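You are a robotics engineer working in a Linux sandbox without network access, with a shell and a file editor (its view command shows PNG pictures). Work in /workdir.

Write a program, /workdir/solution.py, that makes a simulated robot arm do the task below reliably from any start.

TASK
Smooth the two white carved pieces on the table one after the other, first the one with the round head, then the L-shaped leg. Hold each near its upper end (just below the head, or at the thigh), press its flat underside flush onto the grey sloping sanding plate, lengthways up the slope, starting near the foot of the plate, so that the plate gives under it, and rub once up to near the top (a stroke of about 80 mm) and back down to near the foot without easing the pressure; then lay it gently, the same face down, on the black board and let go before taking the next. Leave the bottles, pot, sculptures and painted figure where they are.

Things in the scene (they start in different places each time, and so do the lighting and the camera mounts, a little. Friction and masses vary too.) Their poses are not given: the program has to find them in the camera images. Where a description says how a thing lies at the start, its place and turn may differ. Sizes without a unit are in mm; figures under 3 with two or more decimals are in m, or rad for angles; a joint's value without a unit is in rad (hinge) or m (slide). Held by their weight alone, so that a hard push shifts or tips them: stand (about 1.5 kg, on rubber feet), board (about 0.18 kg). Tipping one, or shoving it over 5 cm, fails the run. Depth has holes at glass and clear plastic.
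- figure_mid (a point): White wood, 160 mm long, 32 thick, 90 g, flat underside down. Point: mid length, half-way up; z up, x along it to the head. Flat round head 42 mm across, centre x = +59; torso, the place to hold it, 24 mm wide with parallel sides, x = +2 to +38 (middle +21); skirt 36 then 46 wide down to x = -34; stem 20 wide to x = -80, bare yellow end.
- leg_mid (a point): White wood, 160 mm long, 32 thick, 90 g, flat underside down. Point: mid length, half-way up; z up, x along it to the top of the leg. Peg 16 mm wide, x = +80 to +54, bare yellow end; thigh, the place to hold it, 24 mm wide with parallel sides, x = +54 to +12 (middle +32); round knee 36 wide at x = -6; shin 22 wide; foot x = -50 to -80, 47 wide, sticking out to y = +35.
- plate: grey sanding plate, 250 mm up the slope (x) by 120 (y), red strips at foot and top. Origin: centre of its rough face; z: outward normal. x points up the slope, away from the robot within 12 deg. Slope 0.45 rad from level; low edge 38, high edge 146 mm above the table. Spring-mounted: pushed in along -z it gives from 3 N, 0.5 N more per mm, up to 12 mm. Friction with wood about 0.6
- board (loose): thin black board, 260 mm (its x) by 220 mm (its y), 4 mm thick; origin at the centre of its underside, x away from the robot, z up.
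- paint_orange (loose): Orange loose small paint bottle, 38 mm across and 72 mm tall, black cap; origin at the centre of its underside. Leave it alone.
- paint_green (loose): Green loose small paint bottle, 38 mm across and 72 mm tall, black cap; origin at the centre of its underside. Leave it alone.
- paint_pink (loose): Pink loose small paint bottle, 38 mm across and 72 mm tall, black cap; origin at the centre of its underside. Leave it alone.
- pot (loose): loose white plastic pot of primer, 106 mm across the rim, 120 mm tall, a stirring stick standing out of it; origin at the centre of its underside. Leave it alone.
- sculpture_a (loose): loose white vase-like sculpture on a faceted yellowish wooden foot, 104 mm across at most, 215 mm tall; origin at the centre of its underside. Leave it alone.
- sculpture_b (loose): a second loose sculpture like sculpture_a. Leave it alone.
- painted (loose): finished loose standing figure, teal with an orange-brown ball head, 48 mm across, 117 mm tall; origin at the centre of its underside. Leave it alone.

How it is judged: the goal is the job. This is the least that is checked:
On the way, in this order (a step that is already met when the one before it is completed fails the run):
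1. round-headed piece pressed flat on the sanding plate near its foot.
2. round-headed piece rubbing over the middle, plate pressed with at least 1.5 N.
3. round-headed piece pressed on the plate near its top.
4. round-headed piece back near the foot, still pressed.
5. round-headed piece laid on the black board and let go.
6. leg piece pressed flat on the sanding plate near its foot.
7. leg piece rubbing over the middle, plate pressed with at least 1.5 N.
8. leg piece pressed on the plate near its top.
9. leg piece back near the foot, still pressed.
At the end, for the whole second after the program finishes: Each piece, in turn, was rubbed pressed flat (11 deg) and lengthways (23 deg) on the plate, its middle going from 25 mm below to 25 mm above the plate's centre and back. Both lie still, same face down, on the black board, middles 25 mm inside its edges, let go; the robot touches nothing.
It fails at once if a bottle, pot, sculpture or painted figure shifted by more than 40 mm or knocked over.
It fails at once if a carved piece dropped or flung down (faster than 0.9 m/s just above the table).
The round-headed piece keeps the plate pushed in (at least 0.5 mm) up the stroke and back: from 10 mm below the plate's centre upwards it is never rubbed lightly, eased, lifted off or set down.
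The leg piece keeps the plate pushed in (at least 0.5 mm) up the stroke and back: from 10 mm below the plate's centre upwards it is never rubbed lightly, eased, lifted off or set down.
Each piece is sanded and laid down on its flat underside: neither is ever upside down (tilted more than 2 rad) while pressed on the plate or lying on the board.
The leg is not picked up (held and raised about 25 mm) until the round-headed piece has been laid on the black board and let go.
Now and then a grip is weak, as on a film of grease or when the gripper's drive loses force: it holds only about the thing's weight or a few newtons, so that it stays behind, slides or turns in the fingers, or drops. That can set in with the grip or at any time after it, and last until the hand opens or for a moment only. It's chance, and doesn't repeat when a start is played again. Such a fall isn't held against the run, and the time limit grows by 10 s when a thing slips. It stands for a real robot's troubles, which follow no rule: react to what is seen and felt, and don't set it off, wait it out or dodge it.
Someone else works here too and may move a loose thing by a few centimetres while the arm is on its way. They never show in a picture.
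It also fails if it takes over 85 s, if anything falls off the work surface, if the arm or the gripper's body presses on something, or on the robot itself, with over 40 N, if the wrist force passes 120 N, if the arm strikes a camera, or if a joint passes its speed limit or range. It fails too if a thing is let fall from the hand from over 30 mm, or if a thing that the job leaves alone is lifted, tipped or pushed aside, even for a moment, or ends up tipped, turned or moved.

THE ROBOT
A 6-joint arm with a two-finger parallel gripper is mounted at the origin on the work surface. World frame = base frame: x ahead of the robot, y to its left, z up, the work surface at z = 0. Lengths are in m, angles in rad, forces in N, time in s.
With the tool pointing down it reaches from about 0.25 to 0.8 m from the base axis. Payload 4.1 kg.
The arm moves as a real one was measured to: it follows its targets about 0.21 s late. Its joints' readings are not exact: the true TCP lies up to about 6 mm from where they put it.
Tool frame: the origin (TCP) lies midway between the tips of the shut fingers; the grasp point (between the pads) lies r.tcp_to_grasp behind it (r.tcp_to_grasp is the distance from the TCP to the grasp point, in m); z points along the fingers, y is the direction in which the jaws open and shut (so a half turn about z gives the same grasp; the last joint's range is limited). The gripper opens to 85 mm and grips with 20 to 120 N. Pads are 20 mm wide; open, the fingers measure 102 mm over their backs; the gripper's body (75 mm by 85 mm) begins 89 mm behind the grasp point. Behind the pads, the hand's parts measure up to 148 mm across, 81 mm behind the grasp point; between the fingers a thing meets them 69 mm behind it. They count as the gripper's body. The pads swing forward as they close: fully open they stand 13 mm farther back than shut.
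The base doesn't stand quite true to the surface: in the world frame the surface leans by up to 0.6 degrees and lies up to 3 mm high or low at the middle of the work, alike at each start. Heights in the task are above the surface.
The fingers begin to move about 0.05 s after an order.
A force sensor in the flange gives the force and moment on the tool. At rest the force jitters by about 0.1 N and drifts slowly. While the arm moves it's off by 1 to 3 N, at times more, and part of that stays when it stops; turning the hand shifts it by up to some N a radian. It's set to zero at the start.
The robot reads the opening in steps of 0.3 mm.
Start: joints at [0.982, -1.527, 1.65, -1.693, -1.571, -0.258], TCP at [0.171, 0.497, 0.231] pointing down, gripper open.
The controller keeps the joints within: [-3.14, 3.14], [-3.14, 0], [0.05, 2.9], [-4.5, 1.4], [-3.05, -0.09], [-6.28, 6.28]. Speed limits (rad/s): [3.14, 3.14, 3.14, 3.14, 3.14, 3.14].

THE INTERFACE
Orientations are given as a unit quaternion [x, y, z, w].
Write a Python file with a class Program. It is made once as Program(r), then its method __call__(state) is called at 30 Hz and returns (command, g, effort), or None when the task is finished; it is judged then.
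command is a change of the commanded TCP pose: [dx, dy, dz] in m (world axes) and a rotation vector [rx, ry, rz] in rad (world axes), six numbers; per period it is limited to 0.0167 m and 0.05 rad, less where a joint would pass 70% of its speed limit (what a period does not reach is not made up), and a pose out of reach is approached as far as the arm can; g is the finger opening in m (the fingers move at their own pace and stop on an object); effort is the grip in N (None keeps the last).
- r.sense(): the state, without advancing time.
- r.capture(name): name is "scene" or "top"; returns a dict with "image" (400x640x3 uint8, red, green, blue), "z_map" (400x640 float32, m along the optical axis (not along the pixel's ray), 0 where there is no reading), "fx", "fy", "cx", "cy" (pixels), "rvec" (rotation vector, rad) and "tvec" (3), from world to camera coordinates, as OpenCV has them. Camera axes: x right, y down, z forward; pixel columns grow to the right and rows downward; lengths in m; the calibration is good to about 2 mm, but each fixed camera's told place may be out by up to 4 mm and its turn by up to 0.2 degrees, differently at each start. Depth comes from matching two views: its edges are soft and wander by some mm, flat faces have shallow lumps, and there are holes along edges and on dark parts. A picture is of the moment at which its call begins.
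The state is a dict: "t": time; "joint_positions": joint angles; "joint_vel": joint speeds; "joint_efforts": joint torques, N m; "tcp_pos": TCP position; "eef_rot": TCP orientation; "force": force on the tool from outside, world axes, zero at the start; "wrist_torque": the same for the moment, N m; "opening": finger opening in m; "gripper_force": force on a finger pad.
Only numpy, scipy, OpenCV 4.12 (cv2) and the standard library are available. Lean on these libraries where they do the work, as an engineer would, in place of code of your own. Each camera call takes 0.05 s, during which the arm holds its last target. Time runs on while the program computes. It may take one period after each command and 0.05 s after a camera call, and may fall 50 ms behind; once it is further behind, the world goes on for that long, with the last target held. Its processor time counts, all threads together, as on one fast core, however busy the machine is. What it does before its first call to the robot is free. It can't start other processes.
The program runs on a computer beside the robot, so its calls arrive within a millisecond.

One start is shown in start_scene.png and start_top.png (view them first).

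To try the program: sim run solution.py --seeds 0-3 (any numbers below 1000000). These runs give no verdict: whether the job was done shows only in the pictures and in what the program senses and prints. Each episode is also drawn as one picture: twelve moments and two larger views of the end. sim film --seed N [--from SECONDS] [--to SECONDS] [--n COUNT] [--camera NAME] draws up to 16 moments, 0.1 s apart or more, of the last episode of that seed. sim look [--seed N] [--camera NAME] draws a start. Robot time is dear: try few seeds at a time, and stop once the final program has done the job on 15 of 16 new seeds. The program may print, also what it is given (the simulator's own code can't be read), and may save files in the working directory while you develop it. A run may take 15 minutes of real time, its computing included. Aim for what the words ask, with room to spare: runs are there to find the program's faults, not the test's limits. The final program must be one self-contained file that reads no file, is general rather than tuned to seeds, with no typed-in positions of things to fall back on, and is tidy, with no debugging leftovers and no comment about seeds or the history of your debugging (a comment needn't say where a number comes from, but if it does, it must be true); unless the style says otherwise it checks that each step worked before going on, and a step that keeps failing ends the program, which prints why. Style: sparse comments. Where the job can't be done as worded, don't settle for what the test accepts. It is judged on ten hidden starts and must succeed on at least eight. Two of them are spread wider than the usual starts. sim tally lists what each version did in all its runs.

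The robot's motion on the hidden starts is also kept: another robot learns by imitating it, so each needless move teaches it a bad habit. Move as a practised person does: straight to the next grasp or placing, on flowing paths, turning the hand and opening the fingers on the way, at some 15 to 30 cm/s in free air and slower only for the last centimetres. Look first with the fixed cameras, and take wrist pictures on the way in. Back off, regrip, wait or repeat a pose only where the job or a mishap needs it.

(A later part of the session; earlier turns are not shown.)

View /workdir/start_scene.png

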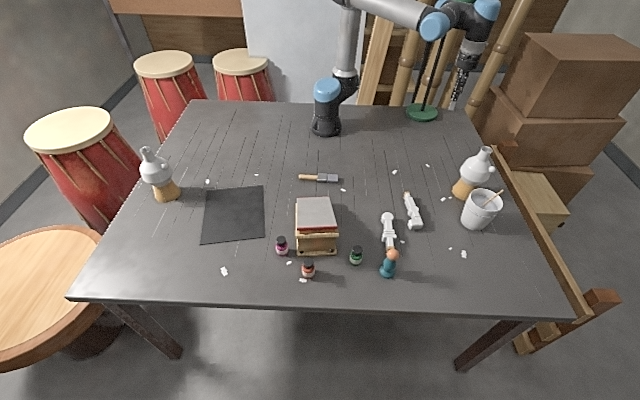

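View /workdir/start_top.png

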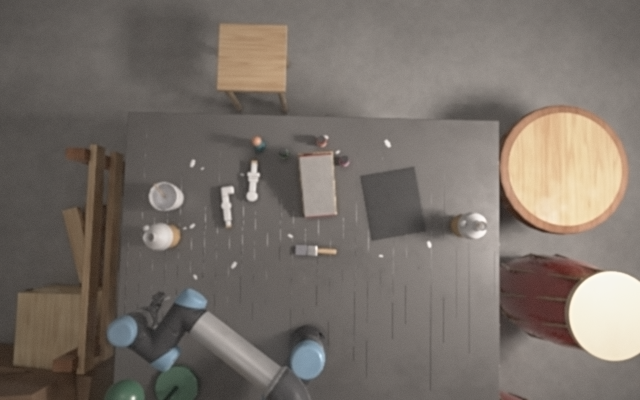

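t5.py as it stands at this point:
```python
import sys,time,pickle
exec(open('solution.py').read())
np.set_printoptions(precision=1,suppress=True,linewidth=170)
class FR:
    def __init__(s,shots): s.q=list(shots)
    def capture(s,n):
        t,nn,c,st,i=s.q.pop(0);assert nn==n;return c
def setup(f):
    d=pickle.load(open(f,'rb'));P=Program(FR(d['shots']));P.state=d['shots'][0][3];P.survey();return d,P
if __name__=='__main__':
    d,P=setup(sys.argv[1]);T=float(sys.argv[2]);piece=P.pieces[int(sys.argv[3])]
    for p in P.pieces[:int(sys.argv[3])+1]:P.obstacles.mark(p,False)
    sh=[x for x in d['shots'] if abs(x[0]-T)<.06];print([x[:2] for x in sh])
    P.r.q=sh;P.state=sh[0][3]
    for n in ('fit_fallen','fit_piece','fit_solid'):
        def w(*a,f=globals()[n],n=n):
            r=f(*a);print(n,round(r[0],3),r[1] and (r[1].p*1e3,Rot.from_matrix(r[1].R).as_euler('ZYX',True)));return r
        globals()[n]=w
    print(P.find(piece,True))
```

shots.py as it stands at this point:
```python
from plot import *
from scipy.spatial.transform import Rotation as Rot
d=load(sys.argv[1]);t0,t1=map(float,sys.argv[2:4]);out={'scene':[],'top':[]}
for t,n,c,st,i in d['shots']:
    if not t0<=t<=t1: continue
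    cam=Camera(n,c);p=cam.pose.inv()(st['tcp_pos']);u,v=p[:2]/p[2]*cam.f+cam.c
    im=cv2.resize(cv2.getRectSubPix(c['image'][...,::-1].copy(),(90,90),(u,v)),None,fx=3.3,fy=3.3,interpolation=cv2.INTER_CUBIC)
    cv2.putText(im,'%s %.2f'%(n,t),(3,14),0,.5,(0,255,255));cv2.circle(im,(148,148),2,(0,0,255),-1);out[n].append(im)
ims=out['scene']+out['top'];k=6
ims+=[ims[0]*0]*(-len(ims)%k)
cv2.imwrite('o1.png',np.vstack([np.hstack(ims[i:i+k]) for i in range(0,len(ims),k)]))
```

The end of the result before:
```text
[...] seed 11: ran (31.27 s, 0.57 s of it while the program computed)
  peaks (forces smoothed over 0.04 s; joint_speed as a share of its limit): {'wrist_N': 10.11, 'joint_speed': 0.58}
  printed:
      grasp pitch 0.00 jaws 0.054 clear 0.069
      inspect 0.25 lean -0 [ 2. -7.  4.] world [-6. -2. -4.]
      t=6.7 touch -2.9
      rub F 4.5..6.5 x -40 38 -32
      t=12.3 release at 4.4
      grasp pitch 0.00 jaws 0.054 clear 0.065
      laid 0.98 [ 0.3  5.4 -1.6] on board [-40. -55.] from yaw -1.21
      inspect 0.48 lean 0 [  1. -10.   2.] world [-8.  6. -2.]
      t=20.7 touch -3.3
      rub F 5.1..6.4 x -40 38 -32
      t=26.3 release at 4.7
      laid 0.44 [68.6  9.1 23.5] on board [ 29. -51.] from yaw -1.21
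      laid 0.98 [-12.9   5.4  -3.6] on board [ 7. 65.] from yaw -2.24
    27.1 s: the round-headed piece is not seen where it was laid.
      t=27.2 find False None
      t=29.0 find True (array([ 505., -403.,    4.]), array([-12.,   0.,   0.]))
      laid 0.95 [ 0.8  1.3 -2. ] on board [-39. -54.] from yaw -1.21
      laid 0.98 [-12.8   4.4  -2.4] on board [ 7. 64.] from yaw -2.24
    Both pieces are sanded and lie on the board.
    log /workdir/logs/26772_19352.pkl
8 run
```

```bash
cd /workdir; cat > t6.py <<'E'
from t5 import *
for f in sys.argv[1:]:
    d,P=setup(f);L=d['log'];print(f,[flatten(p.pose).round(3).tolist() for p in P.pieces])
    for a,b in zip(L,L[1:]):
        if a['gripper_force']>1 and b['out'] is not None and b['out'][1]==0 and (abs(a['gripper_force']-b['gripper_force'])>.8 or abs(a['opening']-b['opening'])>1e-4):
            print('  %.2f %s o %.1f>%.1f f %.1f>%.1f'%(b['t'],b['note'],a['opening']*1e3,b['opening']*1e3,a['gripper_force'],b['gripper_force']))
E
python3 t6.py logs/26727_16166.pkl logs/26772_19352.pkl logs/26736_16162.pkl logs/26750_18180.pkl; python3 shots.py logs/26736_16162.pkl 16 25
```

View /workdir/o1.png

```bash
cd /workdir; ls pics | tail -12; cp pics/film_*_10.png o2.png
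```

View /workdir/o2.png

```text
logs/26727_16166.pkl [[0.647, 0.276, -2.454], [0.525, 0.407, 0.75]]
  3.62 advance/pick/close_on/close_on/follow o 23.1>19.5 f 16.1>80.0
  3.65 advance/pick/close_on/close_on/follow o 19.5>19.5 f 80.0>81.1
  16.95 advance/pick/close_on/close_on/follow o 23.1>19.5 f 15.8>80.2
logs/26772_19352.pkl [[0.591, 0.167, -1.213], [0.612, 0.349, -2.237]]
  3.74 advance/pick/close_on/close_on/follow o 23.1>19.5 f 16.2>80.7
  17.11 advance/pick/close_on/close_on/follow o 23.4>19.5 f 20.3>80.4
logs/26736_16162.pkl [[0.421, 0.489, -2.16], [0.556, 0.288, 1.157]]
  2.68 advance/pick/close_on/close_on/follow o 23.1>19.5 f 14.7>80.7
  16.48 advance/pick/close_on/close_on/follow o 23.4>19.5 f 17.1>80.5
  17.43 advance/sand/carry o 19.5>19.5 f 79.7>78.5
  17.50 advance/sand/carry o 19.5>23.1 f 78.4>14.5
  17.53 advance/sand/carry o 23.1>23.7 f 14.5>8.1
  17.57 advance/sand/carry o 23.7>18.8 f 8.1>86.5
  17.60 advance/sand/carry o 18.8>18.8 f 86.5>85.4
  24.03 advance/pick/close_on/close_on/follow o 23.4>19.5 f 18.6>79.8
logs/26750_18180.pkl [[0.607, 0.297, -0.358], [0.604, 0.299, 2.841]]
  3.86 advance/pick/close_on/close_on/follow o 23.4>19.8 f 16.6>81.3
```

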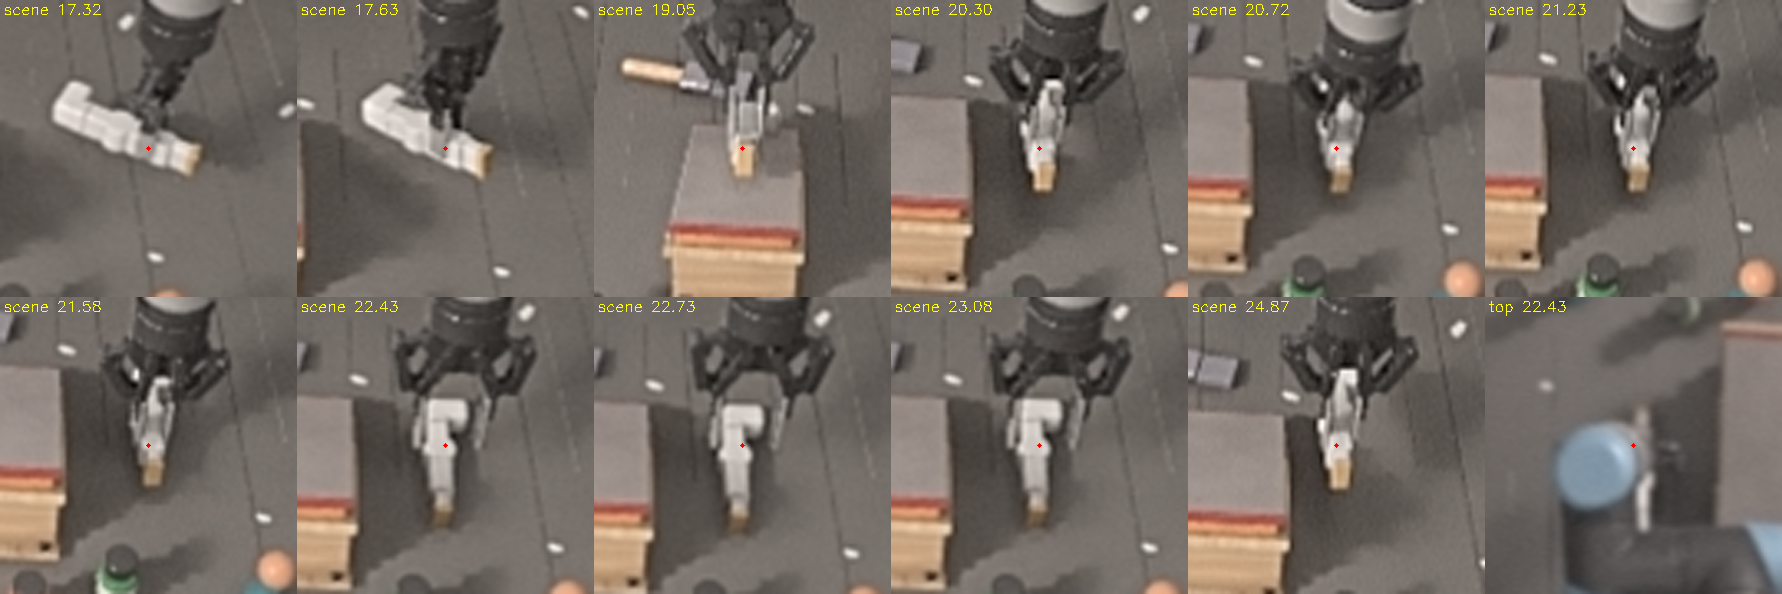

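```text
film_18_0.png
film_18_1.png
film_18_2.png
film_18_3.png
film_26_10.png
film_26_11.png
film_26_4.png
film_26_5.png
film_26_6.png
film_26_7.png
film_26_8.png
film_26_9.png
```

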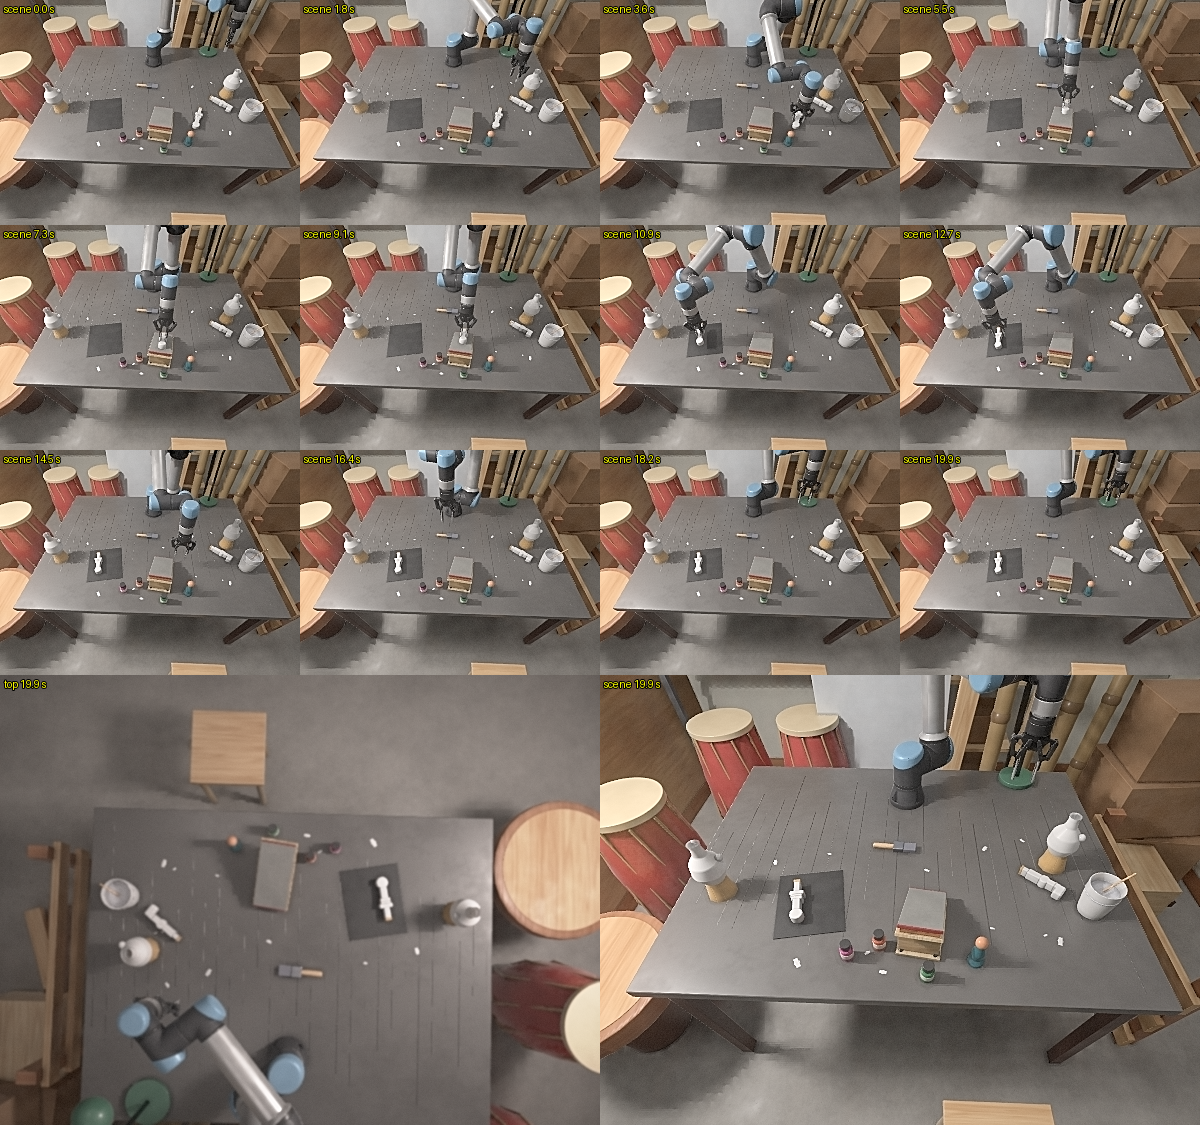

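```bash
cd /workdir; cat > t7.py <<'E'
from t5 import *
import glob
from scipy.optimize import least_squares
im=np.zeros((900,1200,3),'u1')
for f in sorted(glob.glob('logs/267*.pkl')+glob.glob('logs/266*.pkl')):
    d,P=setup(f);cam=P.cameras[0];print(f)
    for t,n,c,st,i in d['shots']:
        if n!='scene':continue
        cam.take(c);P.state=st;h=P.tcp
        p=h.inv()(cam.cloud(1));r=np.hypot(p[:,0],p[:,1]);k=(r<.09)&(p[:,2]>-.29)&(p[:,2]<0)
        im[(p[k,2]*-3000).astype(int).clip(0,899),(r[k]*6000).astype(int)]+=12
        q=p[(r<.06)&(p[:,2]<-.15)&(p[:,2]>-.21)]
        if len(q)<50: print('few');continue
        s=least_squares(lambda x:np.hypot(q[:,0]-x[0],q[:,1]-x[1])-x[2],[0,0,.04],loss='cauchy',f_scale=.002)
        s2=least_squares(lambda x:np.hypot(q[:,0]-x[0],q[:,1]-x[1])-.0375,[0,0],loss='cauchy',f_scale=.002)
        print('  %5.1f'%t,h.p*1e3,'v=%.2f'%np.abs(st['joint_vel']).max(),len(q),h.R@np.r_[s.x[:2],0]*1e3,round(s.x[2]*1e3,1),h.R@np.r_[s2.x[:2],0]*1e3,d['log'][max(i-1,0)]['note'][-25:])
cv2.imwrite('o1.png',im[:,:600])
E
python3 t7.py | head -120
```

View /workdir/o1.png

```text
logs/26642_10952.pkl
    0.0 [168.3 497.3 224.1] v=0.00 261 [-0.9  0.7 -0. ] 34.2 [-4.2  2.5 -0. ] advance/pick/reach
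    1.6 [354.5 410.9 132.7] v=0.66 244 [-7.5  2.  -0. ] 38.1 [-6.8  1.7 -0. ] advance/pick/reach
    2.0 [447.3 366.6  73.7] v=0.39 249 [-4.6  3.6 -0. ] 37.3 [-4.8  3.8 -0. ] advance/pick/reach
    3.8 [467.1 309.9  69.6] v=0.44 238 [-3.3  2.2  0.1] 35.0 [-5.8  3.5  0.1] advance/sand/carry
    9.1 [ 478.3 -117.3   89.9] v=0.13 290 [4.3 4.6 1.6] 29.3 [-4.3  3.6 -2.4] advance/sand/rub/rub
   14.5 [503.2   3.4 147.7] v=0.94 308 [-4.  3. -0.] 36.0 [-5.7  2.9 -0. ] advance/pick/reach
   14.9 [483.2  78.3  90.3] v=0.58 225 [-2.   3.2 -0. ] 33.8 [-6.1  3.8 -0. ] advance/pick/reach
   16.7 [473.6  54.8  83.7] v=0.95 231 [-0.8  4.5 -0.3] 32.5 [-6.5  5.7 -0.8] advance/sand/carry
   20.9 [ 485.4 -118.8   93.1] v=0.13 263 [-1.6  4.7 -1.2] 35.0 [-4.2  4.5 -2.4] advance/sand/rub/rub
   24.4 [ 595.1 -336.    72.7] v=0.22 285 [-2.8  4.4 -0. ] 35.7 [-4.6  3.4 -0. ] withdraw/settle/wait
logs/26643_10953.pkl
    0.0 [168.2 497.6 227.2] v=0.00 157 [ 0.2  1.2 -0. ] 33.6 [-4.2  2.6 -0.1] advance/pick/reach
    2.5 [545.8 332.7 146.1] v=0.39 341 [-3.   5.5 -0. ] 35.6 [-5.   6.4 -0. ] advance/pick/reach
    2.9 [624.1 298.   85.8] v=0.37 229 [-3.9  4.5 -0. ] 35.6 [-6.   5.2 -0. ] advance/pick/reach
    4.7 [618.9 239.8  77.4] v=0.69 266 [-5.7  6.  -0.3] 37.2 [-5.9  6.2 -0.3] advance/sand/carry
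    9.5 [489.  -97.1  89.1] v=0.12 294 [-4.9  8.7 -1.7] 37.7 [-4.6  8.7 -1.5] advance/sand/rub/rub
   15.6 [419.1 315.3  92.6] v=0.82 205 [-6.5  6.4 -0. ] 37.9 [-6.   6.4 -0. ] advance/pick/reach
   16.1 [431.7 438.3  64.6] v=0.47 290 [-2.6  4.7  0. ] 34.9 [-5.   6.3  0. ] advance/pick/reach
   17.9 [439.9 422.7  56.9] v=0.42 193 [-3.8  4.3  0.2] 34.9 [-6.4  5.8  0.3] advance/sand/carry
   23.5 [495.6 -95.9  93.9] v=0.12 288 [-4.2  8.4 -1.3] 37.1 [-4.6  8.4 -1.6] advance/sand/rub/rub
   26.8 [ 641.7 -263.1   73.4] v=0.22 323 [-3.9  9.9 -0. ] 37.0 [-4.4  9.7 -0. ] withdraw/settle/wait
logs/26643_10957.pkl
    0.0 [168.3 496.5 230.2] v=0.00 284 [ 1.6 -3.4  0. ] 31.8 [-4.4 -1.2 -0. ] advance/pick/reach
    1.8 [419.1 353.9 124.3] v=0.41 245 [ 1.4 -2.4  0. ] 30.5 [-5.1  1.6 -0. ] advance/pick/reach
    2.4 [497.9 315.2  77.1] v=0.36 223 [-4.7 -1.5 -0. ] 36.5 [-5.7 -1.  -0. ] advance/pick/reach
    4.1 [524.1 276.2  62.8] v=1.11 212 [-5.6 -1.8  0.2] 37.9 [-5.2 -1.9  0.2] advance/sand/carry
    9.3 [583.   33.2  89.3] v=0.14 339 [-0.7  0.7 -0.3] 33.6 [-4.7  0.7 -2.3] advance/sand/rub/rub
   15.0 [586.7 113.5 128.2] v=0.45 286 [-1.9  0.5 -0. ] 36.2 [-3.3  0.7 -0. ] advance/pick/reach
   15.5 [614.4 205.1  86. ] v=0.34 287 [-3.  -0.1 -0. ] 36.9 [-3.7  0.  -0. ] advance/pick/reach
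   17.3 [605.  184.2  89.8] v=0.59 297 [-3.9 -0.6 -0.3] 36.7 [-4.8 -0.4 -0.4] advance/sand/carry
   21.5 [590.2  33.5  92.2] v=0.14 336 [-0.9  1.2 -0.4] 34.9 [-3.5  1.1 -1.7] advance/sand/rub/rub
   25.2 [ 463.6 -271.2   69.4] v=0.26 237 [ 1.5  1.7 -0. ] 35.1 [-1.   0.9 -0. ] withdraw/settle/wait
logs/26654_10956.pkl
    0.0 [168.6 497.3 226.3] v=0.00 280 [1.4 3.  0. ] 36.7 [ 0.6  3.4 -0. ] advance/pick/reach
    1.7 [382.  363.2 126.6] v=0.44 255 [ 8.2 -0.2  0. ] 30.4 [ 0.4  2.6 -0. ] advance/pick/reach
    2.4 [483.3 298.3  73.3] v=0.30 253 [ 1.   2.9 -0. ] 35.7 [-0.9  3.7 -0. ] advance/pick/reach
    3.7 [506.8 282.2  14.6] v=0.19 150 [ 1.2  5.2 -0. ] 34.3 [-2.2  6.3  0. ] advance/sand/carry
    5.2 [507.4 282.4  61. ] v=0.18 228 [5.  3.3 0. ] 31.7 [-1.2  5.5  0. ] dvance/search/settle/wait
    7.0 [453.8   1.4 250. ] v=0.29 311 [4.7 7.5 0. ] 33.4 [-0.1  7.3 -0. ] advance/search/follow
    8.4 [484.9 163.5 146.8] v=0.48 306 [2.8 5.4 0. ] 34.2 [-0.9  5.7  0. ] advance/pick/reach
    8.9 [502.8 261.   77.3] v=0.39 252 [-1.1  3.4  0. ] 35.9 [-2.9  3.8  0. ] advance/pick/reach
   10.6 [505.  253.8  59.4] v=1.13 151 [ 7.9 -0.8 -0.2] 27.9 [-0.9  4.9 -0.2] advance/sand/carry
   15.7 [523.3 -19.4  91.6] v=0.13 302 [5.7 6.  2.2] 30.4 [-1.7  6.  -1.3] advance/sand/rub/rub
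   21.0 [395.8 149.9  93.5] v=1.35 224 [-0.8  5.4 -0. ] 37.1 [-1.2  5.4 -0. ] advance/pick/reach
   21.6 [377.1 258.3  67.6] v=0.83 187 [2.8 3.6 0. ] 33.6 [-1.2  5.2  0. ] advance/pick/reach
   23.4 [386.6 247.5  60.6] v=1.14 119 [ 3.7  3.2 -0.2] 32.8 [-0.7  5.6 -0.2] advance/sand/carry
   28.5 [530.6 -20.5  94.8] v=0.13 238 [1.7 4.7 0.4] 34.0 [-1.9  4.9 -1.3] advance/sand/rub/rub
   31.6 [ 499.3 -212.4   72.1] v=0.26 226 [ 3.9  9.1 -0. ] 34.9 [ 1.   8.4 -0. ] withdraw/settle/wait
logs/26725_16163.pkl
    0.0 [168.2 496.9 225.8] v=0.00 241 [-4.5 -1.5 -0. ] 36.7 [-5.4 -1.  -0.1] advance/pick/reach
    1.7 [411.5 402.7 126.6] v=0.38 215 [ 2.7 -3.6  0. ] 29.5 [-4.5  1.3 -0. ] advance/pick/reach
    2.2 [512.4 362.6  72.4] v=0.34 186 [-2.9  0.3 -0. ] 35.4 [-5.   1.5 -0. ] advance/pick/reach
    4.0 [544.2 307.4  73.4] v=0.40 210 [-11.4   3.   -0.2] 42.6 [-6.1  1.3 -0.1] advance/sand/carry
    8.9 [630.  -19.6  89.2] v=0.14 290 [2.3 2.1 1. ] 32.2 [-3.3  1.5 -1.6] advance/sand/rub/rub
   13.6 [573.8 -14.  106.9] v=0.74 242 [-1.2  1.5 -0. ] 35.2 [-3.8  1.7 -0. ] advance/pick/reach
   14.1 [582.8 107.   78.6] v=0.41 247 [-0.1  2.1  0. ] 34.5 [-3.4  2.9 -0. ] advance/pick/reach
   15.9 [587.9 103.2  81.2] v=0.92 250 [-3.8  2.1 -0.6] 38.0 [-3.2  2.  -0.5] advance/sand/carry
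   20.0 [637.4 -20.2  92.4] v=0.14 341 [1.9 2.8 0.8] 32.6 [-3.2  3.2 -1.7] advance/sand/rub/rub
   23.3 [ 581.7 -214.3   71.3] v=0.23 259 [-2.1  3.4 -0. ] 36.6 [-3.1  3.2 -0. ] withdraw/settle/wait
logs/26727_16166.pkl
    0.0 [168.5 497.1 226.1] v=0.00 311 [-11.7   3.6  -0.1] 44.8 [-4.7 -0.1 -0. ] advance/pick/reach
    2.1 [503.7 327.1 115.3] v=0.38 287 [-5.9  1.  -0. ] 37.3 [-6.   1.1 -0. ] advance/pick/reach
    2.6 [601.9 276.5  71.6] v=0.36 301 [-4.   1.4 -0. ] 35.3 [-6.2  2.5 -0. ] advance/pick/reach
    4.5 [607.2 242.8  87.9] v=0.97 316 [-6.2  1.3  0.1] 37.0 [-6.6  1.5  0.1] advance/sand/carry
    9.8 [452.7  52.7  89.2] v=0.12 318 [3.  0.6 1.4] 29.3 [-5.5  1.7 -2.7] advance/sand/rub/rub
   15.6 [557.4 325.7 143. ] v=0.40 367 [-4.4 -1.8 -0. ] 35.4 [-6.6 -0.8 -0. ] advance/pick/reach
   16.0 [550.4 408.8  89.3] v=0.35 312 [-4.6 -1.5 -0. ] 35.4 [-6.7 -0.5 -0. ] advance/pick/reach
   17.8 [532.7 378.1  64.7] v=0.75 296 [-6.  -0.4 -0.3] 37.5 [-6.  -0.5 -0.3] advance/sand/carry
   22.5 [459.9  52.   92.4] v=0.12 298 [3.4 1.2 1.6] 28.0 [-6.2  2.1 -3.1] advance/sand/rub/rub
   26.2 [ 594.4 -128.7   71.1] v=0.24 280 [-2.5  4.3 -0. ] 34.7 [-5.9  3.6 -0. ] withdraw/settle/wait
logs/26728_16164.pkl
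    0.0 [168.1 497.1 226.8] v=0.00 215 [ 0.4 -2.6  0. ] 31.0 [-5.8  1.1 -0.1] advance/pick/reach
    2.5 [540.5 225.3 108.7] v=0.76 277 [-6.  1. -0.] 36.9 [-6.7  1.3 -0. ] advance/pick/reach
    3.0 [629.1 160.   69.9] v=0.51 249 [-2.1  1.1 -0. ] 32.8 [-7.3  2.4 -0. ] advance/pick/reach
    4.8 [632.3 114.9  79.4] v=0.87 302 [-2.7  2.9 -0.5] 34.3 [-6.2  3.9 -0.9] advance/sand/carry
    9.3 [537.7 -53.3  87. ] v=0.13 302 [-2.9  1.5 -1.5] 34.9 [-5.6  1.4 -2.8] advance/sand/rub/rub
   15.1 [448.3 254.9  97. ] v=0.79 252 [-8.4  1.9 -0. ] 38.4 [-7.3  1.7 -0. ] advance/pick/reach
   15.6 [415.7 376.2  66.4] v=0.53 250 [-2.5 -1.8 -0. ] 33.4 [-7.1 -0.5 -0. ] advance/pick/reach
   17.4 [415.1 371.   56.3] v=0.49 207 [-5.5  1.4  0.1] 36.1 [-6.9  2.   0.2] advance/sand/carry
   23.1 [544.2 -54.5  91.8] v=0.13 300 [-0.4  1.2 -0.3] 31.9 [-6.4  0.3 -3.1] advance/sand/rub/rub
   26.6 [ 673.  -232.6   72.9] v=0.22 294 [-1.5  3.4 -0. ] 35.4 [-3.8  2.6 -0. ] withdraw/settle/wait
logs/26736_16162.pkl
    0.0 [168.3 496.5 226.6] v=0.00 259 [-4.   0.6 -0. ] 37.0 [-4.5  0.8 -0. ] advance/pick/reach
    1.3 [296.7 483.1 147.4] v=0.35 233 [-13.3   4.8  -0.1] 45.6 [-5.5  0.6 -0. ] advance/pick/reach
    1.7 [385.  472.7  79.9] v=0.36 258 [-6.7  0.8 -0. ] 38.0 [-6.3  0.5 -0. ] advance/pick/reach
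    3.5 [421.2 428.9  57. ] v=1.03 236 [-1.4 -0.3  0. ] 34.6 [-4.   1.6 -0. ] advance/sand/carry
    9.1 [583.2   2.8  89.2] v=0.13 336 [0.8 1.8 0.4] 33.7 [-3.   1.5 -1.5] advance/sand/rub/rub
   15.0 [558.3 178.  109.1] v=0.46 265 [-6.9  2.2 -0. ] 39.9 [-4.3  1.5 -0. ] advance/pick/reach
   15.5 [567.2 293.5  75.7] v=0.30 280 [ 0.4 -2.  -0. ] 33.5 [-4.  -0.5 -0. ] advance/pick/reach
   17.3 [567.2 272.9  64.9] v=0.42 264 [-0.4 -0.7 -0. ] 33.4 [-4.9  0.7 -0.1] advance/sand/carry
   17.6 [565.5 217.1  86.7] v=0.41 288 [-3.8  3.1 -0.1] 37.3 [-4.1  3.1 -0.1] advance/sand/carry
   19.1 [577.7   3.7 104.2] v=0.12 351 [ 0.1 -0.1  0.1] 34.8 [-2.6 -0.4 -1.2] advance/sand/feel
   20.3 [587.3 139.2  73.1] v=0.44 245 [2.6 0.1 0.1] 31.3 [-4.5  2.  -0.2] /set_aside/put_down/carry
   20.7 [589.3 160.5  43.2] v=0.52 207 [-2.9  0.3  0.2] 36.4 [-4.1  0.5  0.2] /set_aside/put_down/carry
   21.2 [589.1 163.9  38.3] v=0.86 248 [-2.1  0.8 -0. ] 35.2 [-4.7  1.6 -0.1] /set_aside/put_down/carry
   21.6 [588.6 160.8  26.9] v=0.13 245 [-2.9  0.2 -0.3] 34.9 [-5.8  0.9 -0.6] e/set_aside/put_down/feel
   22.4 [584.3 161.1  72.8] v=0.18 295 [-2.8 -1.2 -0.3] 35.6 [-5.  -0.9 -0.5] dvance/search/settle/wait
   22.7 [583.1 161.   81. ] v=0.02 288 [-2.9  0.2 -0.3] 35.3 [-5.2  0.8 -0.5] advance/pick/reach
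   23.1 [584.4 160.9  72.7] v=0.28 285 [-2.7 -0.1 -0.2] 35.6 [-4.7  0.5 -0.3] advance/pick/reach
   24.9 [579.9 116.3  93.3] v=0.59 302 [0.6 1.9 0.1] 33.2 [-4.3  2.5 -0.5] advance/sand/carry
   28.8 [590.5   2.5  92.4] v=0.14 338 [3.6 1.  1.7] 31.3 [-3.   0.9 -1.5] advance/sand/rub/rub
   32.4 [ 530.7 -267.6   70.3] v=0.24 241 [ 0.2  4.  -0. ] 35.3 [-2.2  3.5 -0. ] withdraw/settle/wait
logs/26750_18180.pkl
    0.0 [168.5 497.3 228.3] v=0.00 252 [-0.4 -0.  -0. ] 35.6 [-2.3  0.8 -0. ] advance/pick/reach
    2.4 [516.4 340.4 110.7] v=0.97 293 [-1.2  3.2  0. ] 36.0 [-2.8  3.8  0. ] advance/pick/reach
    2.9 [604.  300.4  70.1] v=0.67 273 [2.7 2.4 0. ] 33.0 [-2.3  3.6  0. ] advance/pick/reach
    4.7 [626.1 247.3  70.6] v=0.83 314 [-0.6  3.2 -0.2] 35.5 [-2.8  4.  -0.6] advance/sand/carry
    8.8 [644.1  67.5  90. ] v=0.14 369 [-1.1  3.5 -0.8] 36.2 [-2.4  3.7 -1.4] advance/sand/rub/rub
   14.4 [584.4 149.9  94.7] v=0.68 264 [5.9 1.7 0. ] 30.8 [-1.5  3.2  0. ] advance/pick/reach
   14.7 [581.  197.6  89.5] v=0.21 305 [-2.7  4.9  0. ] 38.4 [-1.7  4.6  0. ] dvance/search/settle/wait
   16.3 [456.8 -26.3 250.7] v=0.28 378 [2.6 3.8 0. ] 34.4 [-1.1  3.5 -0. ] advance/search/follow
   18.4 [247.1 367.4 257.5] v=0.29 283 [-1.7  1.7  0. ] 36.8 [-2.5  1.9  0. ] dvance/search/settle/wait
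logs/26755_17860.pkl
    0.0 [168.7 496.8 227.1] v=0.00 271 [ 8.6 -6.   0.1] 31.1 [ 1.8 -3.2  0. ] advance/pick/reach
    1.5 [321.7 424.1 137.6] v=0.40 251 [ 7.2 -5.9  0. ] 29.6 [-0.9 -2.2  0. ] advance/pick/reach
    2.0 [405.1 383.5  75.7] v=0.33 260 [ 0.2 -2.9  0. ] 35.3 [-2.2 -2.  -0. ] advance/pick/reach
    4.0 [433.8 348.9  57.4] v=1.13 210 [-5.3  3.7  0. ] 41.4 [-1.5  1.8 -0. ] advance/sand/carry
    9.8 [479.2 -88.3  90.7] v=0.12 284 [7.4 2.6 3.7] 28.9 [-1.4  0.4 -0.6] advance/sand/rub/rub
   15.9 [460.3 127.1 141. ] v=1.31 290 [ 0.3  1.1 -0. ] 36.6 [-0.7  1.2 -0. ] advance/pick/reach
```

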